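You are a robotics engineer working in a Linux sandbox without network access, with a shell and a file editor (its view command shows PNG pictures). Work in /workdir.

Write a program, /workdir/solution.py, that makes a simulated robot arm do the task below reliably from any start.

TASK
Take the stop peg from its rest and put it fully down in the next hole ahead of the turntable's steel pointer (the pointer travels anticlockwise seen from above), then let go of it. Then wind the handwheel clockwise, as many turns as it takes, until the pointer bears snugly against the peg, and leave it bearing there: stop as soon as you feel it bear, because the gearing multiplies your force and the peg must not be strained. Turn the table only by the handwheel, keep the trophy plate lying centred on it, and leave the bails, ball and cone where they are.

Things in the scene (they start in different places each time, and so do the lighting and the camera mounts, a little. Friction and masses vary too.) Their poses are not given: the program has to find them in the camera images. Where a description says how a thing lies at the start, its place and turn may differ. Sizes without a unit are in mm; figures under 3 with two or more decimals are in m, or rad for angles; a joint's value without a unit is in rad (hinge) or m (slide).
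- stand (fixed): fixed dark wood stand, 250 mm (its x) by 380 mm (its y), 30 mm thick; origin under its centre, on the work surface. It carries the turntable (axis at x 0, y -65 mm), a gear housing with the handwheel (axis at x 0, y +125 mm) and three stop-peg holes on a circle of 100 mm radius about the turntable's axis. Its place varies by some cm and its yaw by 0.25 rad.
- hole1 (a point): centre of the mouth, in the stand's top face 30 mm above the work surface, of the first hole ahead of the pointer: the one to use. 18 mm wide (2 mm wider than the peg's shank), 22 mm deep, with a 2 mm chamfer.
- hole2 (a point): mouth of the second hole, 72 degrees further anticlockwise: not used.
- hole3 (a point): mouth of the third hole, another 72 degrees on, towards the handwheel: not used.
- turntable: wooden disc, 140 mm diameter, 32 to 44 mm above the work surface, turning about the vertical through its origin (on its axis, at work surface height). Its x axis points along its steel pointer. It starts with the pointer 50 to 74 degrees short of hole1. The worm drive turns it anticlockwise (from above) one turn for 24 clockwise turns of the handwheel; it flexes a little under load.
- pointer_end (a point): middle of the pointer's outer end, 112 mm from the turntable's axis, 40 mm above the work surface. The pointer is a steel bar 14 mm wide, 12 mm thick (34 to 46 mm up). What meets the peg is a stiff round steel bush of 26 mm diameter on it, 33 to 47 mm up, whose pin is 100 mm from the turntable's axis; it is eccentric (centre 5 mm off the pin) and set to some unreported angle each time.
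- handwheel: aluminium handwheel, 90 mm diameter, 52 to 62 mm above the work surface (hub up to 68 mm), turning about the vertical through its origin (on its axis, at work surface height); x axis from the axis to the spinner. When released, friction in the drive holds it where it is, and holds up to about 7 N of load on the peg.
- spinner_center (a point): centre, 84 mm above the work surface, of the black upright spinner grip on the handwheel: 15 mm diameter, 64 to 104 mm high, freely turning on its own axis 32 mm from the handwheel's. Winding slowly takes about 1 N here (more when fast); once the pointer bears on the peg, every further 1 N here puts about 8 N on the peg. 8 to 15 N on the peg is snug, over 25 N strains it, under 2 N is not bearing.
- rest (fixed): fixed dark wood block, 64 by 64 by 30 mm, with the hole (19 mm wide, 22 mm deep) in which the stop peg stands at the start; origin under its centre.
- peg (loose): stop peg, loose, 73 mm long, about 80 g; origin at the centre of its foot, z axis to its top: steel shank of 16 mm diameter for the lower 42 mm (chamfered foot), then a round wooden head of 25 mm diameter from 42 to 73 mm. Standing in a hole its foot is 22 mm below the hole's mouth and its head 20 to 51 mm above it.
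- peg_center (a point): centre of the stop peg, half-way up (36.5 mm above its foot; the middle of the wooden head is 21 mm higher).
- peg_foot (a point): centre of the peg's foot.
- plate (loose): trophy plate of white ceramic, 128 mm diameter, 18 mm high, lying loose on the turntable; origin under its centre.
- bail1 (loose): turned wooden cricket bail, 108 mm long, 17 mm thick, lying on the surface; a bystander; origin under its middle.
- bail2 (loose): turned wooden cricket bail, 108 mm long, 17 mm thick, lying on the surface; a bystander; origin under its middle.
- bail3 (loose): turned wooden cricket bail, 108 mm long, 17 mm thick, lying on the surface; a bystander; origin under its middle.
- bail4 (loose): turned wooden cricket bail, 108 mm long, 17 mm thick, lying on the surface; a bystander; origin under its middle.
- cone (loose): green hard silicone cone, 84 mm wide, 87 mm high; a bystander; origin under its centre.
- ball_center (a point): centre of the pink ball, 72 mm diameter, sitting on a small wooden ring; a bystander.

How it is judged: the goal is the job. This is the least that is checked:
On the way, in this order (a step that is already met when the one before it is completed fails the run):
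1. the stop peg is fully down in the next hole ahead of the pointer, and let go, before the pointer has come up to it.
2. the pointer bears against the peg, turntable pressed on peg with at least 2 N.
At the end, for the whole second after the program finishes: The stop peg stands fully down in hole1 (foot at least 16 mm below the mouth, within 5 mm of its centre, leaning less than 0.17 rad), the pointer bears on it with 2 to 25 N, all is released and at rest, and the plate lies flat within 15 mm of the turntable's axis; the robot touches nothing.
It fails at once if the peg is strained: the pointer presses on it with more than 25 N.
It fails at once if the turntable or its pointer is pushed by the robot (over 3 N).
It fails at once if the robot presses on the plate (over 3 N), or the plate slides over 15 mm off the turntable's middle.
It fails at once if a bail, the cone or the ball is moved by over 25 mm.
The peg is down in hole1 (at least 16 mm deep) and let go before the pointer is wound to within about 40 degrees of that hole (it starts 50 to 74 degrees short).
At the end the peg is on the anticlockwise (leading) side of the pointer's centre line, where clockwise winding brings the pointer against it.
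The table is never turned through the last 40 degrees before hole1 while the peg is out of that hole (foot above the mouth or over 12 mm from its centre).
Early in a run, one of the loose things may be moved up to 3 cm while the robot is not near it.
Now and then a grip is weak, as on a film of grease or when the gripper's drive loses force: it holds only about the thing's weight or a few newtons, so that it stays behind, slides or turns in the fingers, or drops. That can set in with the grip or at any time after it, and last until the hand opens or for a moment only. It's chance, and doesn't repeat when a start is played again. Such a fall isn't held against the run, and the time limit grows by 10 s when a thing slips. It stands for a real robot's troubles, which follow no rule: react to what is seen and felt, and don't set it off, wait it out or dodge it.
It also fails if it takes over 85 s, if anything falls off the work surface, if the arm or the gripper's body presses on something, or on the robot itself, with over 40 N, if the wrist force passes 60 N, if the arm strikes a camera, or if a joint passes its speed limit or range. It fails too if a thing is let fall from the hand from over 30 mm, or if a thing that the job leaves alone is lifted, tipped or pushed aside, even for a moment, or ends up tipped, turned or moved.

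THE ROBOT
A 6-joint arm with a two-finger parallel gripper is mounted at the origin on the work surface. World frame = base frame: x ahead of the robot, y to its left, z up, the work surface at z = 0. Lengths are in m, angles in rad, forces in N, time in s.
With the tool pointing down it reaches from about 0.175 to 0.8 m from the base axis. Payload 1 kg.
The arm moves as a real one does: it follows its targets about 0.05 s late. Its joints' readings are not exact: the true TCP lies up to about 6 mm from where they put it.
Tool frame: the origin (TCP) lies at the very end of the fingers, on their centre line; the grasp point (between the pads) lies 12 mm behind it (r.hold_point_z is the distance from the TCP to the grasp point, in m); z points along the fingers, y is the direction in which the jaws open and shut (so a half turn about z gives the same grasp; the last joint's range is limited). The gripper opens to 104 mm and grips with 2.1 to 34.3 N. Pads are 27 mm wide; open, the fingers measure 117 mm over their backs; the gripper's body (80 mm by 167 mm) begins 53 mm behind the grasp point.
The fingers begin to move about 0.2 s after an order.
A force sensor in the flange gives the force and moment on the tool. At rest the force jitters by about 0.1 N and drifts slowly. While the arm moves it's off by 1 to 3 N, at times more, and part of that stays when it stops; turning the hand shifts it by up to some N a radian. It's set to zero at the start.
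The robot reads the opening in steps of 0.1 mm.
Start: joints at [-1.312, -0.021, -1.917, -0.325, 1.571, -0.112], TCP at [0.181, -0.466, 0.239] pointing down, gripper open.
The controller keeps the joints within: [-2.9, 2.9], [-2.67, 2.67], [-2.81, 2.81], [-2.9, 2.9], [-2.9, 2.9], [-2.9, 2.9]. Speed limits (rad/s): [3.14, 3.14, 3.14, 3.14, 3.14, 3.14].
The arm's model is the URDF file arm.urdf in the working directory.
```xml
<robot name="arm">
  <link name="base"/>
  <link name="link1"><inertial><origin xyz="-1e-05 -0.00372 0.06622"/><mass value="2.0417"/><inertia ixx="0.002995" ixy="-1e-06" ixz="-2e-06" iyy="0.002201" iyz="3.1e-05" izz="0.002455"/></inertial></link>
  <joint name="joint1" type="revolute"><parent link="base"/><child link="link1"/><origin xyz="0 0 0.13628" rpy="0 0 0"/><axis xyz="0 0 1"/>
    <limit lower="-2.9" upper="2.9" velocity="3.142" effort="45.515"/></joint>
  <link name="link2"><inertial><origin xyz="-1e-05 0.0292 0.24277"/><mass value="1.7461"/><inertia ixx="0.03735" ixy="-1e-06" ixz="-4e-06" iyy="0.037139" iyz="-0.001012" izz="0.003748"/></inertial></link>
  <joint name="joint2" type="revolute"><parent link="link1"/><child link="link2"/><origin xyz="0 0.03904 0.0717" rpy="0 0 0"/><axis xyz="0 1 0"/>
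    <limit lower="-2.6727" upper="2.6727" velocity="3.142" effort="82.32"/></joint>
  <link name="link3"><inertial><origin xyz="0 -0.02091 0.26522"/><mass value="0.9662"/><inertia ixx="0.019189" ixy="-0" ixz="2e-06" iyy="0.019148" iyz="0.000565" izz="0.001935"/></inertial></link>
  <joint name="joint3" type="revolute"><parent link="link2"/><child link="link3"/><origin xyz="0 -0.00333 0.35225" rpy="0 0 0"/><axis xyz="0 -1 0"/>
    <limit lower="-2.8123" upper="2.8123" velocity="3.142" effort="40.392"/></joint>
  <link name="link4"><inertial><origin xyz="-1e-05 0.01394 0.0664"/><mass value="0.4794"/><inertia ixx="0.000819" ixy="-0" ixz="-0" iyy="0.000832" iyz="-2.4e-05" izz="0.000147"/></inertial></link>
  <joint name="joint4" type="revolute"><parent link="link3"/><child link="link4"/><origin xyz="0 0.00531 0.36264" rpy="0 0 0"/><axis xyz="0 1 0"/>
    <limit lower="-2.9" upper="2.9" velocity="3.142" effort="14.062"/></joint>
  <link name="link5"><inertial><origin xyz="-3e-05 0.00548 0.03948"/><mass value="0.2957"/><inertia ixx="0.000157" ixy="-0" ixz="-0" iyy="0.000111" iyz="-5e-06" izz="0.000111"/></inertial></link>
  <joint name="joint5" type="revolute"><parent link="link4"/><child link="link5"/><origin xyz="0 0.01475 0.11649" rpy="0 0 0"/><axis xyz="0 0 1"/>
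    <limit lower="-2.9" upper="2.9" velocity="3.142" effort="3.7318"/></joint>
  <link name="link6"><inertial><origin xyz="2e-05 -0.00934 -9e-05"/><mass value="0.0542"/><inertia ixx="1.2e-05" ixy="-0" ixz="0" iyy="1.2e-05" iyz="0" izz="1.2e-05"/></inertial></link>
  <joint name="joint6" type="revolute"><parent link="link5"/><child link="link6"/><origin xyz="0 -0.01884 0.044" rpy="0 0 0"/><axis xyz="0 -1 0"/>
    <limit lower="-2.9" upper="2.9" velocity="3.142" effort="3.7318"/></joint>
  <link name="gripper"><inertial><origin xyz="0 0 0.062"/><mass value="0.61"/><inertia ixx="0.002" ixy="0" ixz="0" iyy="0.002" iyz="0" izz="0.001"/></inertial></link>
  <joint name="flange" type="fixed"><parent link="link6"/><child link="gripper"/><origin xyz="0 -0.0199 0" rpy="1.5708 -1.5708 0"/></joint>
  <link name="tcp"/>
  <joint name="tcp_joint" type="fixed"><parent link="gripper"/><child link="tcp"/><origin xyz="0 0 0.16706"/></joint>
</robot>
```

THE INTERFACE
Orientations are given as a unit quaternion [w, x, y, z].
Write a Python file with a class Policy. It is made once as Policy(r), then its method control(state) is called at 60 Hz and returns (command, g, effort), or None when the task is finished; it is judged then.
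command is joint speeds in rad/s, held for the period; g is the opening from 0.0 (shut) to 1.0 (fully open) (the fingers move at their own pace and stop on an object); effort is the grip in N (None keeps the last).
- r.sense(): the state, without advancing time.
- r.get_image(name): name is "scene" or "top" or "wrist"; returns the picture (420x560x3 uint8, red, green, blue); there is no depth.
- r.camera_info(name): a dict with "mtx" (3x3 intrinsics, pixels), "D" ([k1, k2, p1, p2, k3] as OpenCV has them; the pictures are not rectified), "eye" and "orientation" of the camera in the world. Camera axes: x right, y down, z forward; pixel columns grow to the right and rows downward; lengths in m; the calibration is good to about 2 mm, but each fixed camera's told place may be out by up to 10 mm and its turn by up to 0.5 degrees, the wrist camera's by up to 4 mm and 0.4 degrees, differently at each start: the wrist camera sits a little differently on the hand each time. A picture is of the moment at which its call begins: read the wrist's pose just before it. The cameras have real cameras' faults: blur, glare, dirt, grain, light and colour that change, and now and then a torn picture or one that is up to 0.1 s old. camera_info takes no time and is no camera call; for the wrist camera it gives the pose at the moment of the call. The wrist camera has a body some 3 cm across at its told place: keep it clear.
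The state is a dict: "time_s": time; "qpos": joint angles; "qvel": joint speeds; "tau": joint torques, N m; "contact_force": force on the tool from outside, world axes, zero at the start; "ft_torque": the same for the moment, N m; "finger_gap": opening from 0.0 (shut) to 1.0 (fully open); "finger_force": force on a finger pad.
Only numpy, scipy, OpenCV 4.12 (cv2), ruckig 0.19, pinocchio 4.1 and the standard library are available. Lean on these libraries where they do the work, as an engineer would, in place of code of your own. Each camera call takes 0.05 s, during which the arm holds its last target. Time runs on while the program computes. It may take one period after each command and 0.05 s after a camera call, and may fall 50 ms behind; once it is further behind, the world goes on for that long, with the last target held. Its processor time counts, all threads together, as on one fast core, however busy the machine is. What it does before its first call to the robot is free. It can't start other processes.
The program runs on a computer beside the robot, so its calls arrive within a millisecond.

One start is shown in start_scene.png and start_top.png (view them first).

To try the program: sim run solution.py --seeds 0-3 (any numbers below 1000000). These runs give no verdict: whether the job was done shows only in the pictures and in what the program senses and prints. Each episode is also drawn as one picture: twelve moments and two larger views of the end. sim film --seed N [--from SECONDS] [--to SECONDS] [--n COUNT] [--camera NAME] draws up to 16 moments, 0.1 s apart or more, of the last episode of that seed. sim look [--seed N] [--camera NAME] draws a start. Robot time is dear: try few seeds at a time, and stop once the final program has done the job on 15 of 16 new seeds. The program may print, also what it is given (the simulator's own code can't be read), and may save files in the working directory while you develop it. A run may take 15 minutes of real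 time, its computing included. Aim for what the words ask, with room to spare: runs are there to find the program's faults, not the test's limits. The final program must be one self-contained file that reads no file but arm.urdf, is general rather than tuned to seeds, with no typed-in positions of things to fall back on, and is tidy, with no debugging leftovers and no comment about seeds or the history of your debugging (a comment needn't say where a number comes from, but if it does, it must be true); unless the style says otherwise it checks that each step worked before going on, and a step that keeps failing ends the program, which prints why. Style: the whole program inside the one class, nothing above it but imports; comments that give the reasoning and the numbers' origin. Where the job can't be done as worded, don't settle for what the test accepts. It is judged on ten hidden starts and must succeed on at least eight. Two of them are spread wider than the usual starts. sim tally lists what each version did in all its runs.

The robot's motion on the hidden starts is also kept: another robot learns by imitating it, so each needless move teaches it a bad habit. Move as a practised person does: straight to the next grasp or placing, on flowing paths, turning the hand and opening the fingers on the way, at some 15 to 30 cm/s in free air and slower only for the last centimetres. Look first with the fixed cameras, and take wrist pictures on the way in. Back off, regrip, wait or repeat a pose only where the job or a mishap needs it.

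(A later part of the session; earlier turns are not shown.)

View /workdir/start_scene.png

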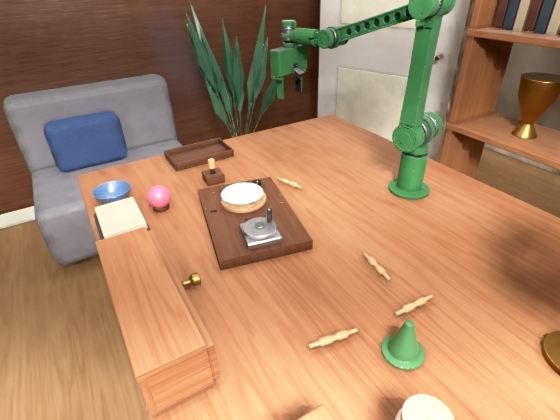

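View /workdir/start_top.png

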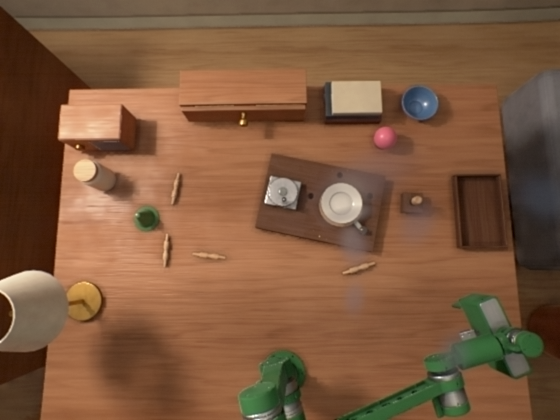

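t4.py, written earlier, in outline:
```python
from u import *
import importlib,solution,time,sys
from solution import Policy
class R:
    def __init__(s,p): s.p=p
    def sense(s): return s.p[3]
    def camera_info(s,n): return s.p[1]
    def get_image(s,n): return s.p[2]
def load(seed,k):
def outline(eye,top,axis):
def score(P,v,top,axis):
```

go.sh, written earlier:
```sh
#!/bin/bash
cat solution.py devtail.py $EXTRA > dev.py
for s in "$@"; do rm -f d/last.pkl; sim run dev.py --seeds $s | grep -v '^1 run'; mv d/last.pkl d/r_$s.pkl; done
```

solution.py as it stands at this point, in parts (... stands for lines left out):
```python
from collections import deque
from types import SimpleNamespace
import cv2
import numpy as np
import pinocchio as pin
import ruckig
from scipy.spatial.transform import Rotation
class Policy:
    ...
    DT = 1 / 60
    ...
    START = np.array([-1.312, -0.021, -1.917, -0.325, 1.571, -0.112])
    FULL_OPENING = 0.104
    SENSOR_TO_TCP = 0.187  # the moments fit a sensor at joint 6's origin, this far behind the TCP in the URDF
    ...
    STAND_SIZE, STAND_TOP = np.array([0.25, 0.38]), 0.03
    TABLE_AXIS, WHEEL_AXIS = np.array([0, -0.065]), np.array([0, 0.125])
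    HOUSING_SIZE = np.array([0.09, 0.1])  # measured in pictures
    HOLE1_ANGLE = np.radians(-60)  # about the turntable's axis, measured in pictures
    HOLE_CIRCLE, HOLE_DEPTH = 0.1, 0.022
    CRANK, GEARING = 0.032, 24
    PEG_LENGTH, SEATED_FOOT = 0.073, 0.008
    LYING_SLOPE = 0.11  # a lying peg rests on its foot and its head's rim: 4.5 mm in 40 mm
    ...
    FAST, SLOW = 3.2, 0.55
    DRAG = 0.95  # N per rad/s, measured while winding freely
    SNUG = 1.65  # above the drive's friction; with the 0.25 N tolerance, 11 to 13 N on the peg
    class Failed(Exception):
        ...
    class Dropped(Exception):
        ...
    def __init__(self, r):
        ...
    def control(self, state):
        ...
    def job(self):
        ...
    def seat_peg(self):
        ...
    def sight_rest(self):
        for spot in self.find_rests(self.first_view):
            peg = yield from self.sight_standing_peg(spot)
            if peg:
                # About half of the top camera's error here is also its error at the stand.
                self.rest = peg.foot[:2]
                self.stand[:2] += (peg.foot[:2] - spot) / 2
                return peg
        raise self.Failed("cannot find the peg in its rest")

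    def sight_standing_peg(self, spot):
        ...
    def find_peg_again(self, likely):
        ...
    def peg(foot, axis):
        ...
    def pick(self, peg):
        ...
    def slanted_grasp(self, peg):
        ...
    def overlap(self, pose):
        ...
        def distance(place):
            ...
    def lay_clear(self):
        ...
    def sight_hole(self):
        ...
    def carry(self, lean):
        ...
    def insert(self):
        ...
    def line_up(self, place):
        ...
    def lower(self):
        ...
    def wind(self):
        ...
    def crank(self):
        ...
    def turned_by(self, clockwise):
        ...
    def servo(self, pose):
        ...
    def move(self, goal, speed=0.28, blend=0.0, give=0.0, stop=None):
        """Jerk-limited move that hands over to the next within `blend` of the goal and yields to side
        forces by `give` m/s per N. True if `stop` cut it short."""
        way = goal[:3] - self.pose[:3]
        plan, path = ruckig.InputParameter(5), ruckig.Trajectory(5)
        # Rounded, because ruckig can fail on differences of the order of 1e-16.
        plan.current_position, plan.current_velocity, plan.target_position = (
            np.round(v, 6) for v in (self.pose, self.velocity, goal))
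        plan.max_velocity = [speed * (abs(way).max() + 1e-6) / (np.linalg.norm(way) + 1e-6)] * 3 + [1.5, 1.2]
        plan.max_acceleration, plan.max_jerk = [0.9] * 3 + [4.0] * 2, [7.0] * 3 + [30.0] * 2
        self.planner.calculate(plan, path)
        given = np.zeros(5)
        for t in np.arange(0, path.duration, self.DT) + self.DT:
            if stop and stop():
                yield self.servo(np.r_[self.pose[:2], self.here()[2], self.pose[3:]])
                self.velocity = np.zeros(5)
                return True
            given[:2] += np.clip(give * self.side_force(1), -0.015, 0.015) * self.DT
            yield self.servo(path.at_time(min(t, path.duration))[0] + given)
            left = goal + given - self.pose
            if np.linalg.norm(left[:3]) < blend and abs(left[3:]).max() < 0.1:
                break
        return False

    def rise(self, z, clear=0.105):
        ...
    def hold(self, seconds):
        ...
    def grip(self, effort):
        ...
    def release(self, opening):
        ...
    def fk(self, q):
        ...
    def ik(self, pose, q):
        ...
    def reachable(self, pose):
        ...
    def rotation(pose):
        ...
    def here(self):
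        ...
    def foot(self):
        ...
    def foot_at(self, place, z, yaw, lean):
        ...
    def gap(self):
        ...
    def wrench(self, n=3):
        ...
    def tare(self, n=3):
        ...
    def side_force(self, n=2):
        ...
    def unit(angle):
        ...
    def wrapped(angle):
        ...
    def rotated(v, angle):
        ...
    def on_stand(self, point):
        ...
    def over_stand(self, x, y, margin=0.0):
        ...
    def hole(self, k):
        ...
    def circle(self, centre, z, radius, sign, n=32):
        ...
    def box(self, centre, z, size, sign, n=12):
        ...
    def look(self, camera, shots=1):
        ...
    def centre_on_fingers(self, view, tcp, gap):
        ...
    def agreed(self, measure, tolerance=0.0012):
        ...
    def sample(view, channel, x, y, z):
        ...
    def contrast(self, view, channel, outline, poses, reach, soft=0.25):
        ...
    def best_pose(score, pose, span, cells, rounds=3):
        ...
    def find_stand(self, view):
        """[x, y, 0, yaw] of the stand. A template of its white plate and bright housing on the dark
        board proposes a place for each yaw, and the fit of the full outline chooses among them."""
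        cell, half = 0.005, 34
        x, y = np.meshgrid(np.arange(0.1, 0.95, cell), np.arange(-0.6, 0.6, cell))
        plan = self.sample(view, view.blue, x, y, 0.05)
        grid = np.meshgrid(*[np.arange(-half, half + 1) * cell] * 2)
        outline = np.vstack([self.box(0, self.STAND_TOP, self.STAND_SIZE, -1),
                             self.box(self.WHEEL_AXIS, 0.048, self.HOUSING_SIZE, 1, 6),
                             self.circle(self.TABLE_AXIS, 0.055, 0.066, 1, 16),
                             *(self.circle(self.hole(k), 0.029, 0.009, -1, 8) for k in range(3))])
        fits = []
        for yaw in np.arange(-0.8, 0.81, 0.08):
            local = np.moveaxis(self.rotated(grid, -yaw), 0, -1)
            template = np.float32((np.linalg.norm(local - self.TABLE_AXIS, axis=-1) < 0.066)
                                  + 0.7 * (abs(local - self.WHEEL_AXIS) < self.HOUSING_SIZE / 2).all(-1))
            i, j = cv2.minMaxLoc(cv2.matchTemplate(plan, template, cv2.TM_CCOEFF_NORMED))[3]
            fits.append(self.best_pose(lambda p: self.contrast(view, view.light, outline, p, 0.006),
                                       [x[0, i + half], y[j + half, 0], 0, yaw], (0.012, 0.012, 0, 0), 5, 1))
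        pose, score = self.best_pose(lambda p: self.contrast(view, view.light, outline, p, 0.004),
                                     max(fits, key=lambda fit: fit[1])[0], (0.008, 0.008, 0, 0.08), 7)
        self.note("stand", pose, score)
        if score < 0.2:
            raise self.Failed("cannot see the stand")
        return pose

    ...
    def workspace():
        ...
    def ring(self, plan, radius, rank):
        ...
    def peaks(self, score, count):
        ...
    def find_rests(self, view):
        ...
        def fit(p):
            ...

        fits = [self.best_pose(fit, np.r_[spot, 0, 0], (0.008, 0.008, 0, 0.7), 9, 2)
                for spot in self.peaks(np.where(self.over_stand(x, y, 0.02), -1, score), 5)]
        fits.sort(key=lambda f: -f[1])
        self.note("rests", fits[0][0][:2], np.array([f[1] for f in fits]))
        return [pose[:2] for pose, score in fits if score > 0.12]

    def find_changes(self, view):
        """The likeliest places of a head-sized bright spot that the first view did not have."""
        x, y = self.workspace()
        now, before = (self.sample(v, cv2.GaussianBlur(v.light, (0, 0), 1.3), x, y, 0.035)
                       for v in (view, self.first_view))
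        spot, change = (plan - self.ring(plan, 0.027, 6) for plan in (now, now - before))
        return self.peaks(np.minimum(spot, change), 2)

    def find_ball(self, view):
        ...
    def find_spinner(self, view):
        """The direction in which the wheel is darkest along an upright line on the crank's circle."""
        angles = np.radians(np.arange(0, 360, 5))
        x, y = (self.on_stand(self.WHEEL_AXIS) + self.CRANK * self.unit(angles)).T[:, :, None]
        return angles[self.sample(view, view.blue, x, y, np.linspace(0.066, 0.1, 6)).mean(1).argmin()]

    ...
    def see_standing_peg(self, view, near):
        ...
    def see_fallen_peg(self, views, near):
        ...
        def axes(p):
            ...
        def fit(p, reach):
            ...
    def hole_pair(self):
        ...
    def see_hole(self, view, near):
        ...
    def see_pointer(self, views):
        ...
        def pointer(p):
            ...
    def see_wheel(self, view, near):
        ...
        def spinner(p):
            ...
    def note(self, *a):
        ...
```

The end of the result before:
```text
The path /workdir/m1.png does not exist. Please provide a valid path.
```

```bash
cd /workdir; cat > t9.py <<'E'
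from t4 import *
import glob
d3=pickle.load(open('d/p0_3.pkl','rb'));items=[]
for i in range(16):
    d=pickle.load(open(f'd/p0_{i}.pkl','rb'));items.append((i,d['top'][0],d['top'][1][0]))
for f in sorted(glob.glob('L/*.png')): items.append((f[2:-4],d3['top'][0],cv2.imread(f)[...,::-1].copy()))
def variants(P,v):
    x,y=P.workspace();light=cv2.GaussianBlur(v.light,(0,0),.7);red=cv2.GaussianBlur(v.rgb[...,0],(0,0),.7)
    low,high=(P.sample(v,light,x,y,z) for z in(.03,.078));lr,hr=(P.sample(v,red,x,y,z) for z in(.03,.078))
    b=P.ring(low,.024,7);br=P.ring(lr,.024,7)
    A=np.minimum.reduce([P.ring(low,.058,3)-b,(high-b)/2,high-P.ring(high,.021,8)])
    B=np.minimum.reduce([P.ring(lr,.058,3)-br,(hr-br)/2,hr-P.ring(hr,.021,8)])
    opp=lambda pl,r:np.min([np.maximum(np.roll(pl,s,(0,1)),np.roll(pl,-s,(0,1))) for s in np.rint(r/.003*P.unit(np.arange(12)*np.pi/12)).astype(int)],0)
    C=np.minimum(B,opp(lr,.06)-br)
    w=P.sample(v,cv2.GaussianBlur(v.green,(0,0),1.5),x,y,.03)
    D=C-2*np.maximum(P.ring(w,.045,10),0)
    return A,B,C,D
bad=[];M=[]
for n,ci,im in items:
    P=Policy(R((0,ci,im,d3['st'])));o=[];P.note=lambda *a:o.extend(np.round(x,3) for x in a[1:])
    v=P.look('top')
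    try:P.stand=P.find_stand(v)
    except P.Failed: print(n,'STAND',o);bad.append(im);continue
    if o[1]<.33: print(n,'weak',o);bad.append(im)
    x,y=P.workspace();ok=~P.over_stand(x,y,.02)&(abs(np.hypot(x,y)-.5)<.31);T=(x>.35)&(x<.66)&(y<-.2)&(y>-.53)
    r=[]
    for S in variants(P,v):
        k=np.where(T&ok,S,-9).argmax();far=np.hypot(x-x.flat[k],y-y.flat[k])>.04;j=np.where(ok&far,S,-9).argmax();r+=[S.flat[k],S.flat[j]]
    M.append(r)
    if min(np.array(r[::2])-r[1::2])<.08: print(n,np.round(r,2),round(x.flat[j],2),round(y.flat[j],2))
M=np.array(M);print(M[:,::2].min(0),M[:,1::2].max(0),(M[:,::2]-M[:,1::2]).min(0))
cv2.imwrite('m.png',np.hstack(bad[:4])[...,::-1])
E
python t9.py
```

View /workdir/m.png

```text
12 weak [array([ 0.623,  0.058,  0.   , -0.16 ]), np.float32(0.28)]
12 [0.22 0.34 0.27 0.25 0.27 0.16 0.27 0.06] 0.4 0.22
13 [0.23 0.16 0.26 0.17 0.24 0.17 0.24 0.05] 0.4 0.35
100 [0.29 0.16 0.28 0.2  0.25 0.2  0.25 0.1 ] 0.38 0.37
103 [0.15 0.07 0.17 0.13 0.17 0.13 0.17 0.05] 0.39 0.39
106 [0.32 0.35 0.32 0.3  0.32 0.11 0.32 0.05] 0.33 0.22
107 [0.27 0.2  0.28 0.18 0.26 0.18 0.26 0.06] 0.34 -0.23
109 [0.1  0.1  0.15 0.13 0.13 0.11 0.13 0.04] 0.4 -0.65
114 [0.25 0.22 0.25 0.23 0.25 0.1  0.25 0.05] 0.38 0.18
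116 STAND [array([0.447, 0.042, 0.   , 0.273]), np.float32(0.172)]
121 [0.23 0.19 0.26 0.19 0.26 0.19 0.26 0.1 ] 0.28 0.26
123 [0.18 0.29 0.2  0.26 0.2  0.08 0.2  0.06] 0.4 0.34
126 [0.25 0.16 0.23 0.21 0.23 0.21 0.23 0.06] 0.36 0.41
129 [0.13 0.15 0.16 0.19 0.16 0.19 0.16 0.07] 0.33 0.17
130 [0.3  0.27 0.28 0.16 0.28 0.16 0.28 0.16] 0.79 -0.14
133 [0.29 0.28 0.32 0.2  0.32 0.2  0.32 0.15] 0.79 -0.17
136 [0.24 0.11 0.25 0.22 0.25 0.22 0.25 0.06] 0.38 0.21
140 weak [array([ 0.606,  0.132,  0.   , -0.127]), np.float32(0.296)]
140 [0.28 0.2  0.28 0.16 0.26 0.16 0.26 0.04] 0.31 0.24
141 [0.19 0.14 0.21 0.23 0.21 0.23 0.21 0.07] 0.59 0.4
143 [0.23 0.1  0.25 0.24 0.25 0.24 0.25 0.07] 0.42 -0.6
147 [0.33 0.28 0.35 0.25 0.35 0.16 0.35 0.02] 0.31 0.23
153 [0.27 0.2  0.27 0.19 0.27 0.12 0.27 0.04] 0.33 0.22
155 [0.21 0.22 0.25 0.22 0.25 0.22 0.25 0.05] 0.38 -0.57
156 [0.24 0.18 0.26 0.15 0.26 0.12 0.26 0.03] 0.42 -0.6
159 [0.19 0.2  0.23 0.19 0.23 0.19 0.23 0.05] 0.35 0.38
[0.1038 0.1471 0.1255 0.1255] [0.3494 0.3029 0.2539 0.2008] [-0.1199 -0.0601 -0.0269  0.0888]
```

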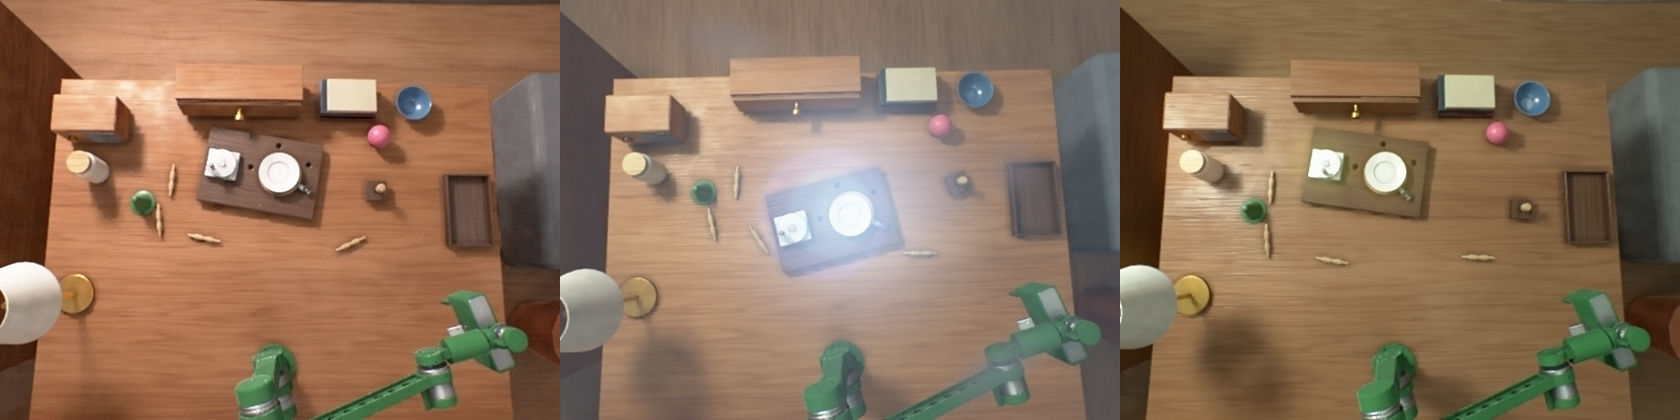

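```bash
cd /workdir; python - <<'E'
s=open('solution.py').read()
def rep(a,b):
    global s
    assert s.count(a)==1,a
    s=s.replace(a,b)
def block(a,b,new):
    global s
    i=s.index(a);j=s.index(b,i);s=s[:i]+new+s[j:]
rep("plan = self.sample(view, view.blue, x, y, 0.05)","plan = self.sample(view, view.blue - cv2.blur(view.blue, (71, 71)), x, y, 0.05)  # without broad glare")
rep("outline, p, 0.006),","outline, p, 0.006, 0.1),")
rep("outline, p, 0.004),\n                                     max(fits","outline, p, 0.004, 0.1),\n                                     max(fits")
block("    def ring(","    def find_changes(",'''    def around(self, plan, radius):
        """At each cell of a workspace plan, the values of 12 cells on a ring around it."""
        shifts = np.rint(radius / 0.003 * self.unit(np.arange(12) * np.pi / 6)).astype(int)
        return np.stack([np.roll(plan, s, (0, 1)) for s in shifts], -1)

    def ring(self, plan, radius, rank):
        """The rank-th lowest of them."""
        return np.sort(self.around(plan, radius))[..., rank]

    def peaks(self, score, count, least):
        x, y = self.workspace()
        score = np.where(abs(np.hypot(x, y) - 0.5) < 0.31, score, -np.inf)  # within the arm's reach
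        spots = []
        while len(spots) < count and score.max() > least:
            spots.append(np.array([x.flat[score.argmax()], y.flat[score.argmax()]]))
            self.note("peak", spots[-1], score.max())
            score[np.hypot(x - spots[-1][0], y - spots[-1][1]) < 0.04] = -np.inf
        return spots

    def find_rests(self, top, scene):
        """The likeliest places of a bright head above a small dark block on the lighter work surface."""
        x, y = self.workspace()
        red = cv2.GaussianBlur(top.rgb[..., 0], (0, 0), 0.7)
        low, high = (self.sample(top, red, x, y, z) for z in (self.STAND_TOP, 0.078))
        block, outside = self.ring(low, 0.024, 7), self.around(low, 0.059)
        score = np.minimum.reduce([
            (high - block) / 2, high - self.ring(high, 0.021, 8), np.sort(outside)[..., 3] - block,
            # A shadow darkens one side of the block; a dark band of furniture goes on to both.
            np.maximum(outside[..., :6], outside[..., 6:]).min(-1) - block])
        # The green cone and gripper also show bright spots on a ground that is dark in red.
        score -= 2 * np.maximum(self.ring(self.sample(top, top.green, x, y, self.STAND_TOP), 0.045, 10), 0)
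        # The scene camera must see a dark block there too, give or take the two cameras' errors.
        side = self.sample(scene, cv2.GaussianBlur(scene.rgb[..., 0], (0, 0), 1.5), x, y, 0.018)
        dark = self.ring(side, 0.085, 2) - self.ring(side, 0.015, 7)
        vote = np.clip(cv2.dilate(dark, np.ones((17, 17))), 0, 0.3) / 2
        self.vote = vote
        return self.peaks(np.where(self.over_stand(x, y, 0.02) | (score < 0.02), 0, score + vote), 2, 0.12)

''')
rep("self.peaks(np.minimum(spot, change), 2)","self.peaks(np.minimum(spot, change), 2, 0.08)")
rep("self.find_rests(self.first_view)",'self.find_rests(self.first_view, self.look("scene"))')
open('solution.py','w').write(s)
E
cat > t7.py <<'E'
from t4 import *
import glob
d3=pickle.load(open('d/p0_3.pkl','rb'));items=[]
for i in range(16):
    d=pickle.load(open(f'd/p0_{i}.pkl','rb'));items.append((i,d['top'][0],d['top'][1][0],d['scene'][0],d['scene'][1][0]))
for f in sorted(glob.glob('L/*.png')): items.append((f[2:-4],d3['top'][0],cv2.imread(f)[...,::-1].copy(),d3['scene'][0],d3['scene'][1][0]*0))
T=[];V=[];sc=[]
for n,ci,im,c2,i2 in items:
    rr=R((0,ci,im,d3['st']));P=Policy(rr);o=[];P.note=lambda *a:o.extend(np.round(x,3) for x in a[1:]);t=time.time()
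    v=P.look('top');rr.p=(0,c2,i2,d3['st']);P.stand=P.find_stand(v);r=P.find_rests(v,P.look('scene'));a=P.find_spinner(v);sc.append(o[1])
    if int(n)<16:
        x,y=P.workspace();k=np.hypot(x-r[0][0],y-r[0][1]).argmin();print(n,*o,round(time.time()-t,2),P.vote.flat[k]);V.append(cv2.circle((P.vote/.15*200).astype('u1'),(k%x.shape[1],k//x.shape[1]),3,255,-1))
    im=cv2.resize(im[...,::-1],None,fx=1.5,fy=1.5)
    for q,c in [(np.r_[P.on_stand(P.hole(0)),.03],(0,255,0)),(np.r_[r[0],.08],(255,0,0)),(np.r_[P.on_stand(P.WHEEL_AXIS)+.032*P.unit(a),.09],(0,0,255))]:
        cv2.circle(im,tuple((proj(ci,q)*1.5).astype(int)),9,c,1)
    T.append(cv2.putText(im[180:380,270:680].copy(),str(n),(0,15),0,.5,(255,255,255)))
T+=[T[0]*0]*(80-len(T));print(np.sort(sc)[:5])
for k in(0,1): cv2.imwrite(f'm{k}.png',np.vstack([np.hstack(T[40*k+5*j:40*k+5*j+5]) for j in range(8)]))
cv2.imwrite('m.png',np.vstack([np.hstack(V[:8]),np.hstack(V[8:])]))
E
python t7.py
```

View /workdir/m0.png

View /workdir/m1.png

View /workdir/m.png

```text
0 [ 0.566  0.103  0.    -0.06 ] 0.586 [ 0.546 -0.308] 0.561 0.26 0.15
1 [0.565 0.004 0.    0.213] 0.498 [ 0.579 -0.302] 0.501 [0.771 0.124] 0.139 0.23 0.15
2 [ 0.6    0.027  0.    -0.207] 0.639 [ 0.576 -0.422] 0.512 [ 0.417 -0.596] 0.177 0.27 0.15
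3 [ 0.595 -0.018  0.     0.107] 0.578 [ 0.522 -0.434] 0.431 [ 0.414 -0.617] 0.179 0.3 0.15
4 [ 0.602  0.061  0.    -0.213] 0.644 [ 0.51  -0.458] 0.499 [0.438 0.343] 0.205 0.26 0.15
5 [ 0.602 -0.037  0.    -0.113] 0.537 [ 0.429 -0.323] 0.545 0.22 0.15
6 [ 0.52   0.028  0.    -0.053] 0.564 [ 0.546 -0.278] 0.438 [ 0.411 -0.614] 0.17 0.25 0.15
7 [ 0.535 -0.125  0.     0.073] 0.659 [ 0.543 -0.446] 0.459 0.29 0.15
8 [0.527 0.033 0.    0.14 ] 0.644 [ 0.45  -0.404] 0.534 [ 0.408 -0.614] 0.178 0.27 0.15
9 [0.543 0.013 0.    0.153] 0.53 [ 0.42  -0.311] 0.443 [0.525 0.223] 0.137 0.27 0.15
10 [ 0.556 -0.133  0.    -0.027] 0.726 [ 0.486 -0.431] 0.527 [ 0.405 -0.608] 0.174 0.25 0.15
11 [ 0.54   0.032  0.    -0.233] 0.553 [ 0.594 -0.347] 0.378 [ 0.585 -0.41 ] 0.182 0.24 0.15
12 [ 0.627  0.058  0.    -0.167] 0.336 [ 0.555 -0.326] 0.421 0.24 0.15
13 [0.477 0.072 0.    0.04 ] 0.467 [ 0.495 -0.341] 0.394 0.23 0.15
14 [ 0.553 -0.031  0.     0.187] 0.487 [ 0.582 -0.362] 0.439 0.26 0.15
15 [ 0.538  0.036  0.    -0.013] 0.523 [ 0.513 -0.257] 0.499 0.22 0.15
[0.29  0.336 0.414 0.435 0.467]
```

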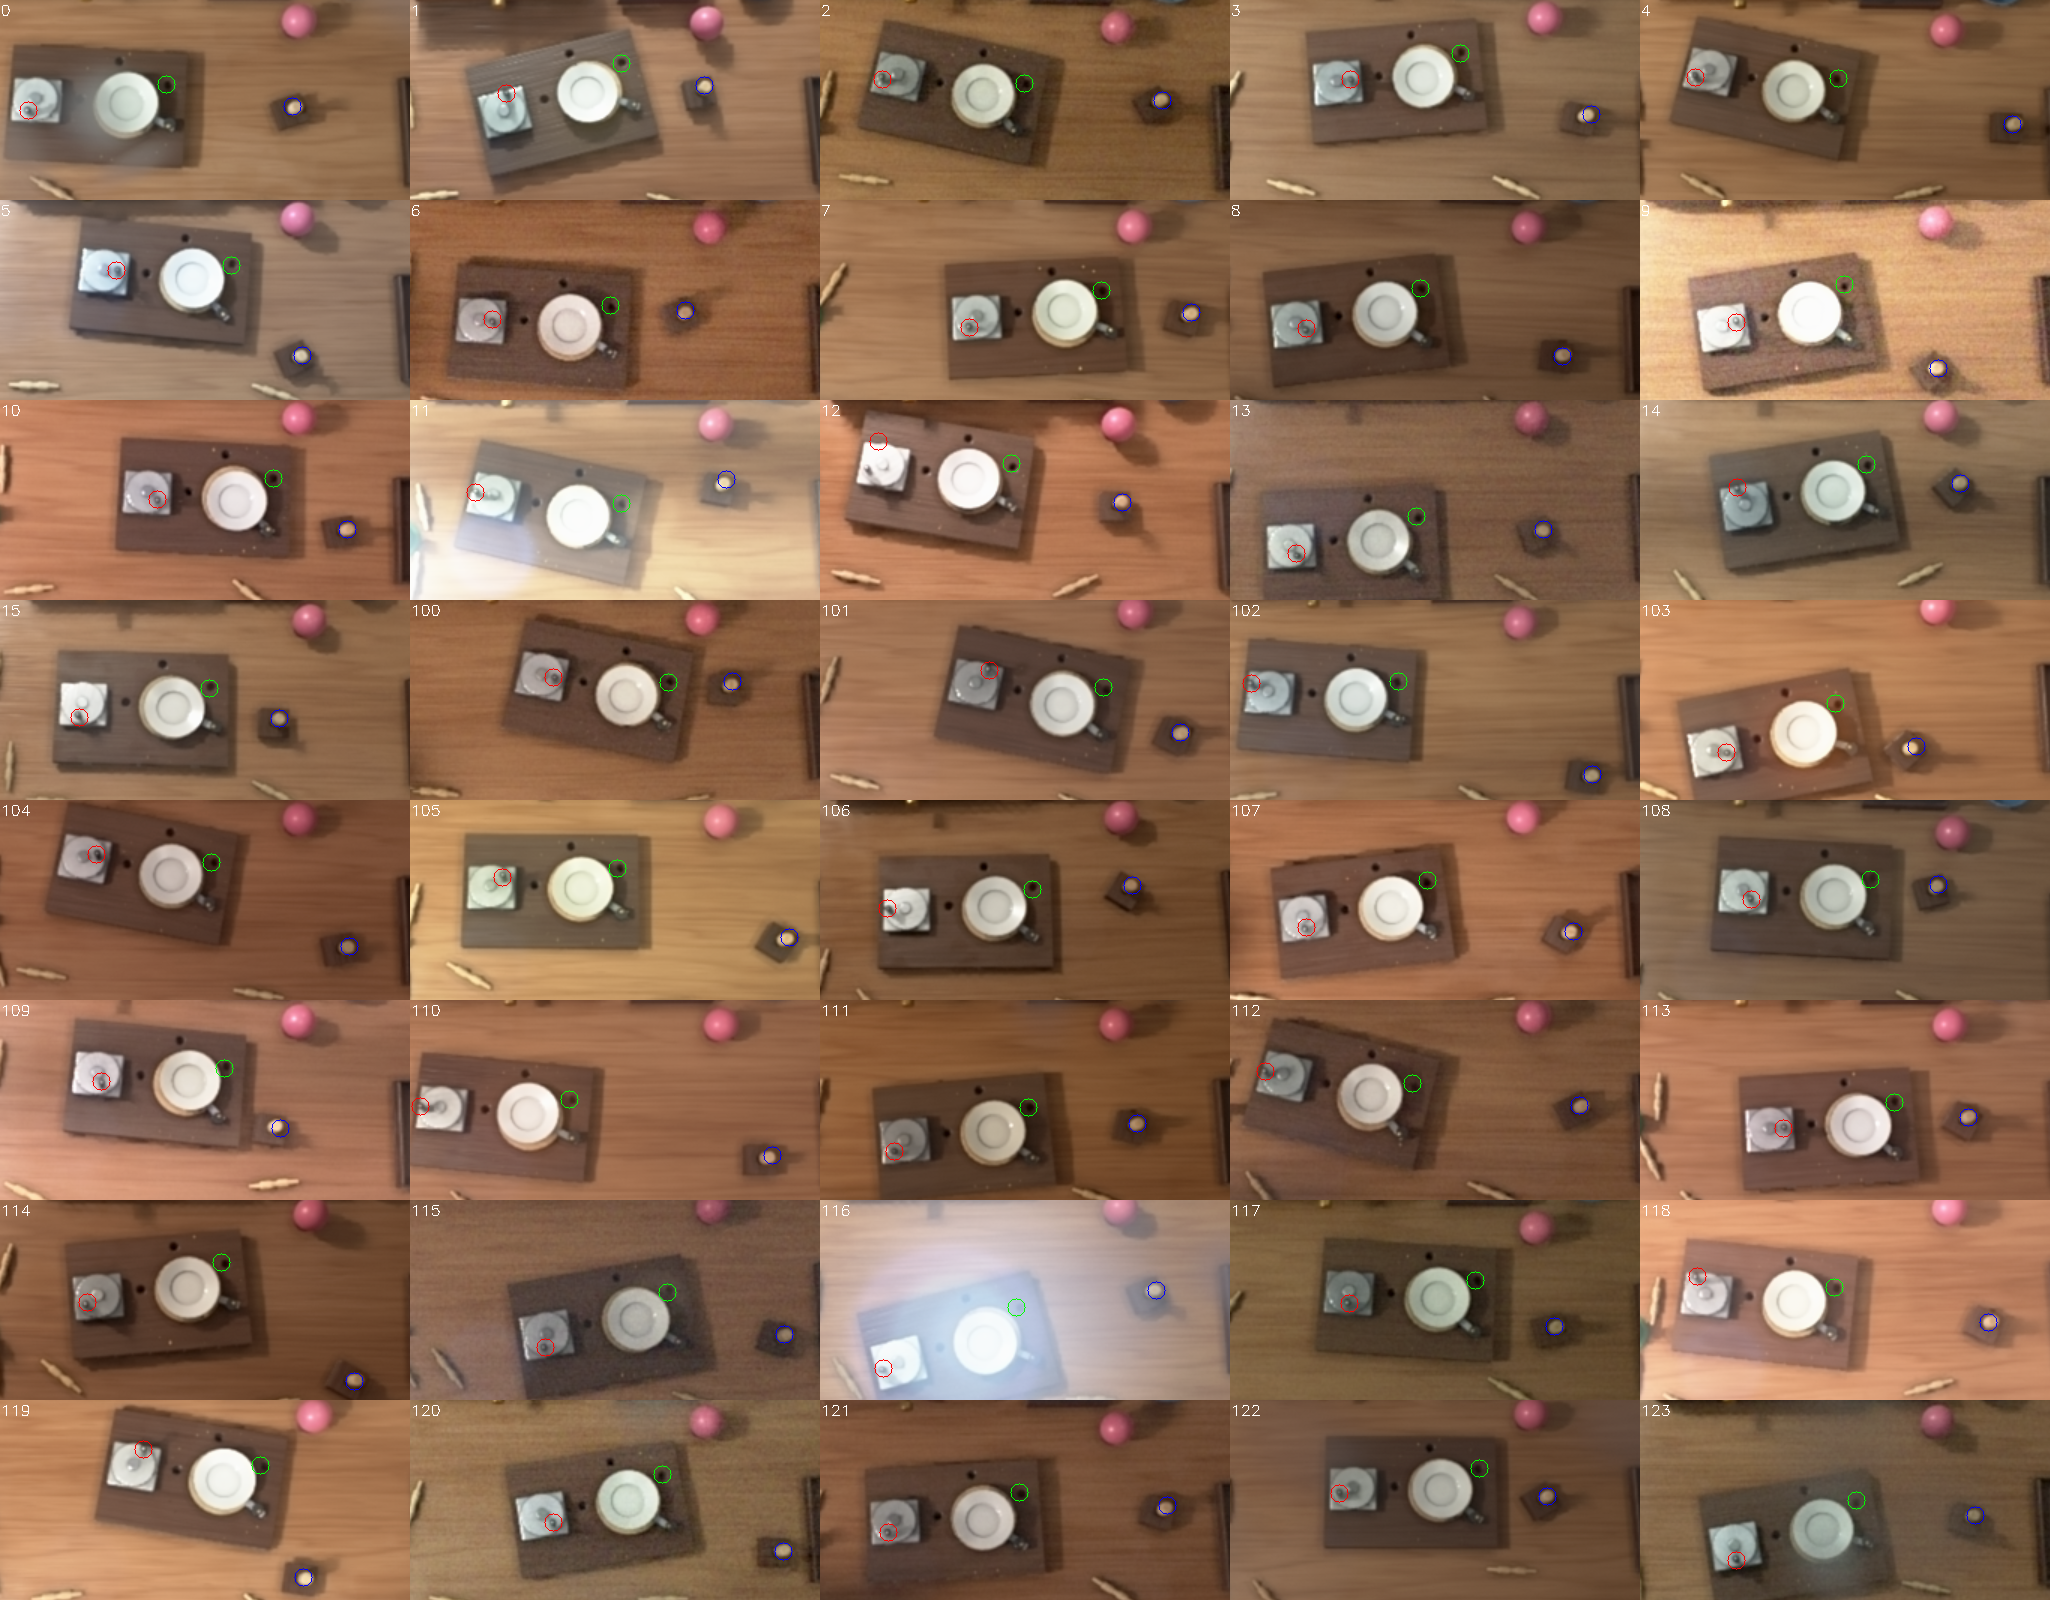

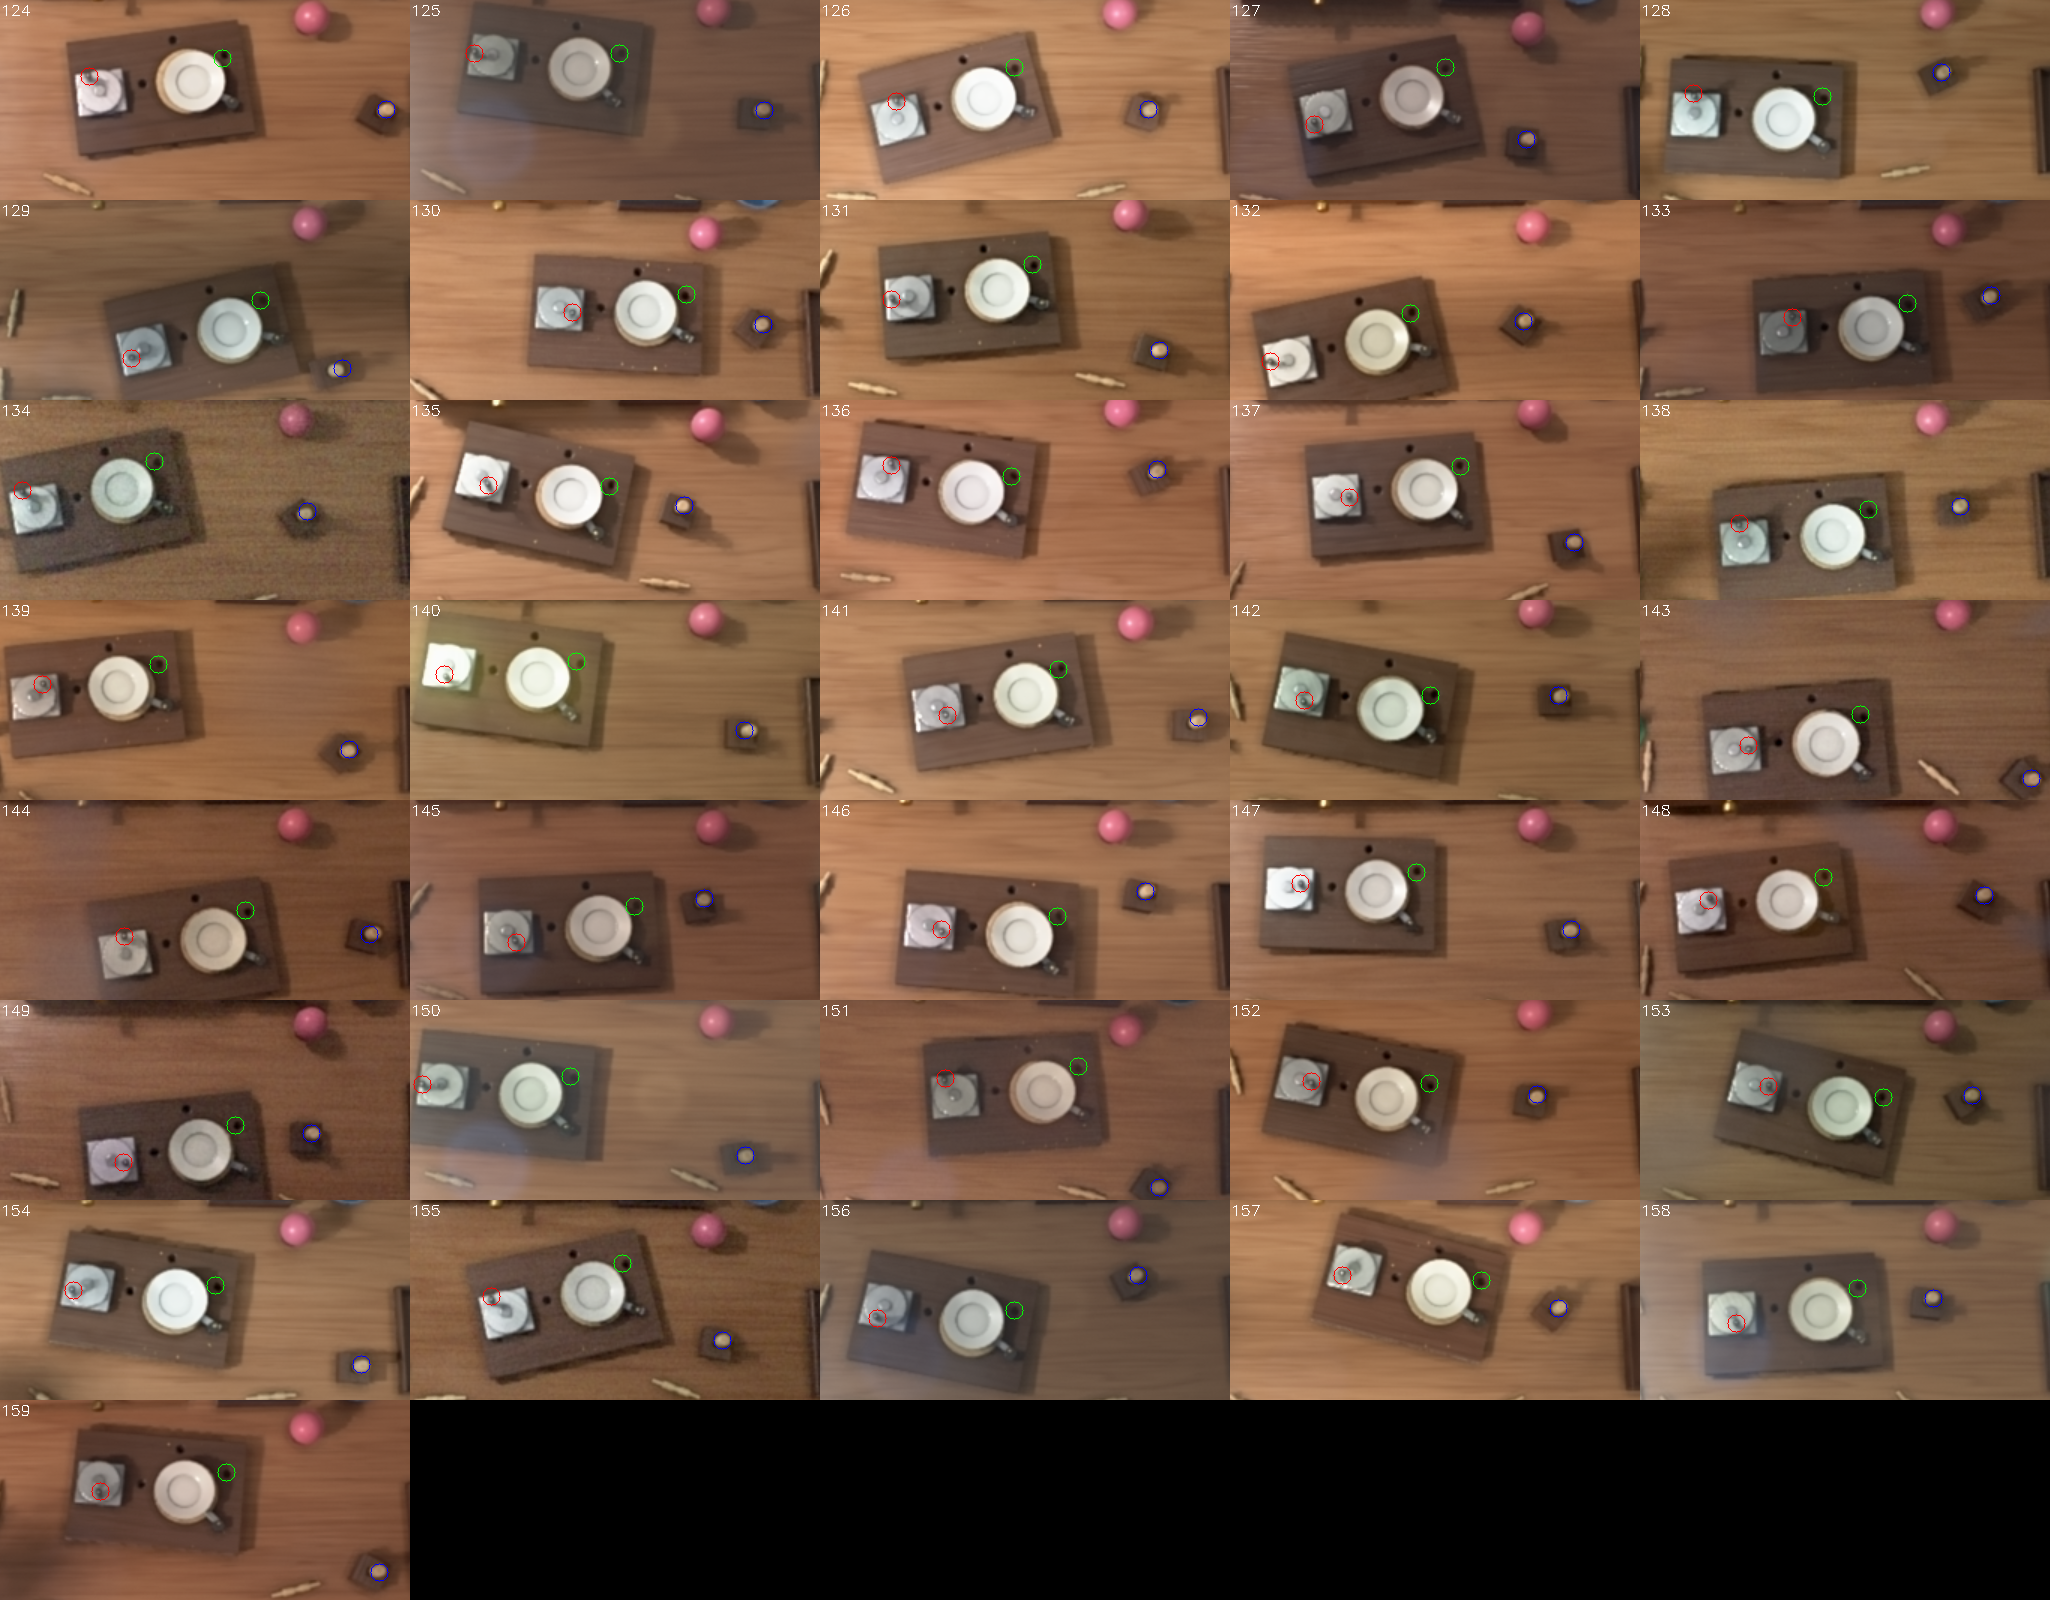

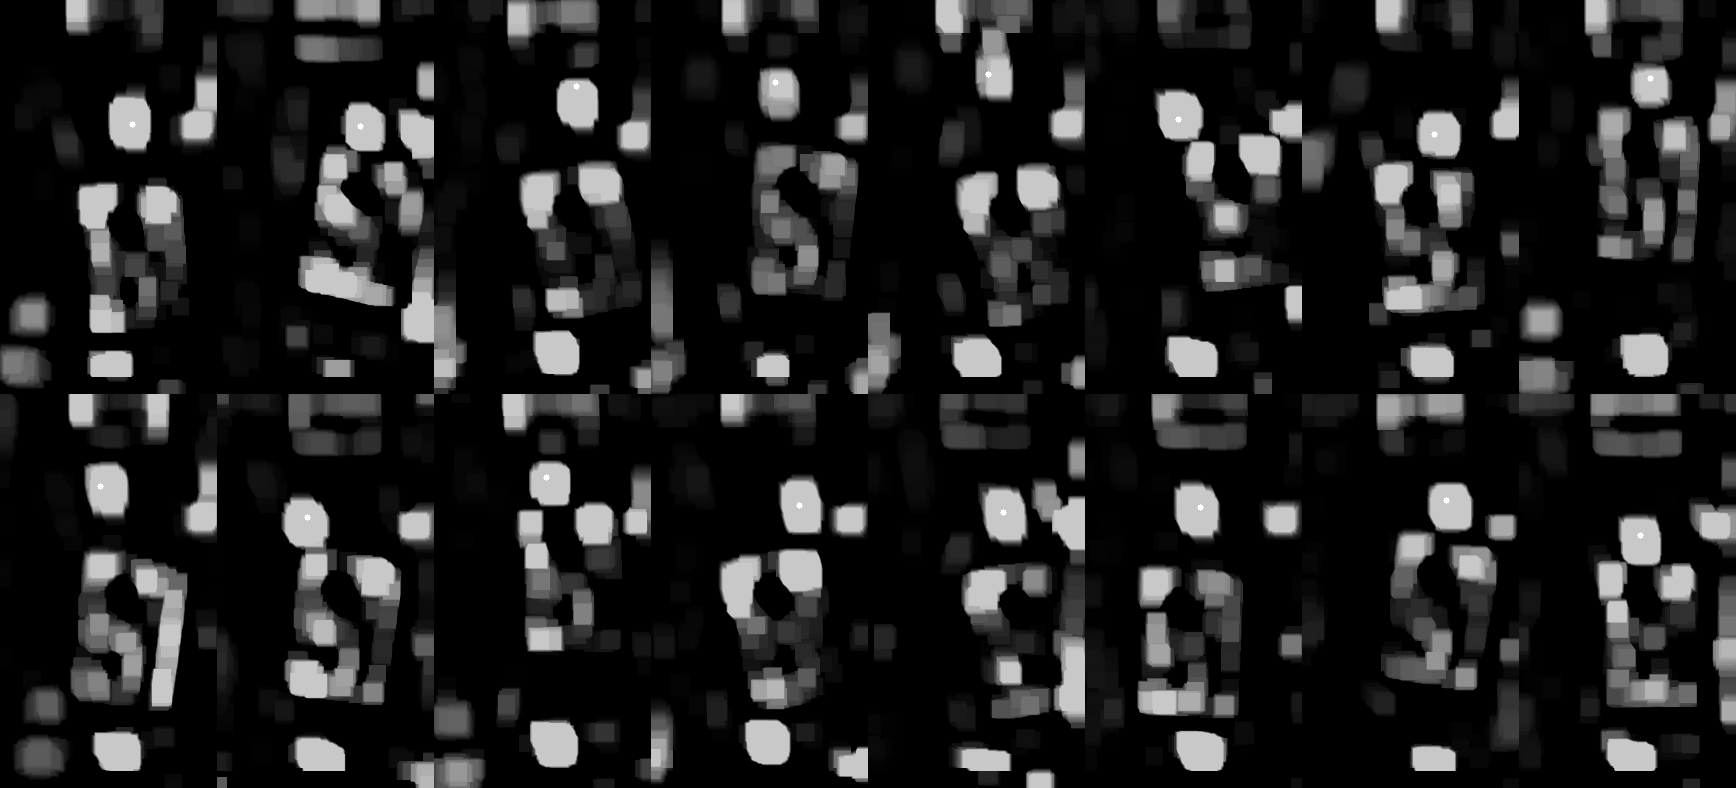

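```bash
cd /workdir; python - <<'E'
s=open('solution.py').read()
def rep(a,b):
    global s
    assert s.count(a)==1,a
    s=s.replace(a,b)
rep("        self.vote = vote\n","")
rep("np.linspace(0.066, 0.1, 6)","np.linspace(0.064, 0.088, 5)")
rep("        self.planner.calculate(plan, path)\n","""        if way[2] > 0:  # gain height first, for clearance
            together, alone = ruckig.Synchronization.Time, ruckig.Synchronization.No
            plan.per_dof_synchronization = [together, together, alone, together, together]
        self.planner.calculate(plan, path)
""")
open('solution.py','w').write(s)
E
for p in "7 .7" "12 .9" "13 1.0"; do set -- $p; (echo "DROP=$2"; cat x3.py) > x.py; EXTRA=x.py ./go.sh $1 ; done
```

```text
seed 7: ran (48.82 s, 0.58 s of it while the program computed)
  peaks (forces smoothed over 0.04 s; joint_speed as a share of its limit): {'wrist_N': 9.11, 'joint_speed': 0.69}
  printed:
    0.15 #2 stand [ 0.5347 -0.125   0.      0.0733] 0.6587
    0.20 #3 peak [ 0.543 -0.446] 0.4602
    2.05 #4 peg [ 0.5466 -0.4428  0.008   0.    ] 0.5774
    2.12 #5 peg [ 0.5466 -0.4428  0.008   0.    ] 0.583
    The peg slipped out of the fingers.
    6.90 #8 ball 0.738 -0.341
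    6.90 #8 peak [ 0.612 -0.329] 0.757
    6.90 #8 peak [ 0.546 -0.53 ] 0.1621
    10.38 #14 fallen [ 0.6178 -0.3283  0.0183] [ 0.6187 -0.3328  0.018   1.4734  0.3   ] 0.5727
    10.97 #15 hole [ 0.5999 -0.2679] [0.0025 0.003 ] 0.6253
    11.03 #16 hole [ 0.6002 -0.2677] [0.0028 0.0032] 0.6205
    11.03 #16 bush 0.002 0.005 52.75 0.0001 0.7102 0.4182 17.9369 [17.7175 18.0532]
    No room to stand the peg up from where it fell: moving it first.
    24.20 #19 ball 0.738 -0.341
    24.20 #19 peak [ 0.435 -0.098] 0.8232
    24.20 #19 peak [ 0.477 -0.098] 0.3939
    27.53 #25 fallen [ 0.4379 -0.0951  0.0567] [ 0.4304 -0.0964  0.046   3.2135  0.15  ] 0.5864
    34.68 #25 down True True [ 0.5999 -0.2693  0.0051] [-0.0002 -0.0016]
    36.87 #26 wheel [ 0.5288  0.0043 -0.0008  0.0733] 0.5454 [0.5003 0.0196] 0.4464 0.0323
    36.93 #27 wheel [ 0.5288  0.0043 -0.0008  0.0733] 0.5472 [0.5003 0.0193] 0.4544 0.0322
    46.60 #27 bears [-1.1652 -0.8294] 0.9696 1.4748
    The peg is in hole1 and the pointer bears on it.
seed 7 drawn, picture: /workdir/pics/film_42_7.png
seed 12: ran (36.66 s, 0.23 s of it while the program computed)
  peaks (forces smoothed over 0.04 s; joint_speed as a share of its limit): {'wrist_N': 14.31, 'joint_speed': 0.53}
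  printed:
    0.15 #2 stand [ 0.6263  0.058   0.     -0.1533] 0.3386
    0.20 #3 peak [ 0.555 -0.326] 0.4206
    2.15 #4 peg [ 0.5641 -0.3302  0.008   0.    ] 0.5571
    2.22 #5 peg [ 0.5641 -0.3302  0.008   0.    ] 0.5786
    The peg slipped out of the fingers.
    7.67 #8 ball 0.732 -0.335
    7.67 #8 peak [ 0.645 -0.131] 0.6576
    7.67 #8 peak [ 0.546 -0.338] 0.1606
    11.47 #14 fallen [ 0.645  -0.1274  0.0517] [ 0.6407 -0.1361  0.052   4.5452  0.7   ] 0.5685
    12.04 #15 hole [ 0.6469 -0.1016] [-0.0102  0.    ] 0.7694
    12.11 #16 hole [ 0.6469 -0.1016] [-0.0102  0.    ] 0.7612
    12.11 #16 bush 0.0013 -0.005 52.5 0.0016 0.7554 0.3927 15.8906 [15.8019 16.0021]
    21.07 #16 down True True [ 0.6491 -0.1023  0.0086] [ 0.0022 -0.0008]
    23.34 #17 wheel [ 0.6398  0.1809  0.     -0.1858] 0.4503 [0.6203 0.2068] 0.4301 0.0324
    23.41 #18 wheel [ 0.6395  0.1813 -0.0008 -0.1808] 0.4709 [0.6196 0.2073] 0.4491 0.0327
    Giving up: wound past where the pointer should bear without feeling it
seed 12 drawn, picture: /workdir/pics/film_43_12.png
seed 13: ran (35.12 s, 0.27 s of it while the program computed)
  peaks (forces smoothed over 0.04 s; joint_speed as a share of its limit): {'wrist_N': 9.52, 'joint_speed': 0.67}
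  printed:
    0.15 #2 stand [0.4773 0.072  0.     0.04  ] 0.4654
    0.20 #3 peak [ 0.495 -0.344] 0.3816
    1.93 #4 peg [ 0.4898 -0.3408  0.008   0.    ] 0.5685
    2.00 #5 peg [ 0.4898 -0.3408  0.008   0.    ] 0.5703
    The peg slipped out of the fingers.
    7.63 #8 ball 0.747 -0.335
    7.63 #8 peak [ 0.501 -0.173] 0.4809
    7.63 #8 peak [ 0.534 -0.197] 0.1091
    10.93 #14 fallen [ 0.4981 -0.1817  0.03  ] [ 0.4924 -0.1816  0.018   2.5633  0.2   ] 0.5508
    11.70 #15 hole [ 0.525  -0.0826] [-0.0058 -0.0068] 0.7782
    11.77 #16 hole [ 0.525  -0.0826] [-0.0058 -0.0068] 0.7746
    11.77 #16 bush 0.0007 0.0 70.75 0.0012 0.752 0.5754 25.7973 [25.7432 25.8238]
    18.93 #16 down True True [ 0.5249 -0.0831  0.0056] [-0.0001 -0.0005]
    21.33 #17 wheel [0.4622 0.1914 0.     0.035 ] 0.6068 [0.4375 0.1708] 0.5839 0.0322
    21.40 #18 wheel [0.4622 0.1914 0.     0.0375] 0.6062 [0.4372 0.1708] 0.5985 0.0324
    32.95 #18 bears [-0.8093 -0.7288] 0.9419 1.527
    The peg is in hole1 and the pointer bears on it.
seed 13 drawn, picture: /workdir/pics/film_44_13.png
```

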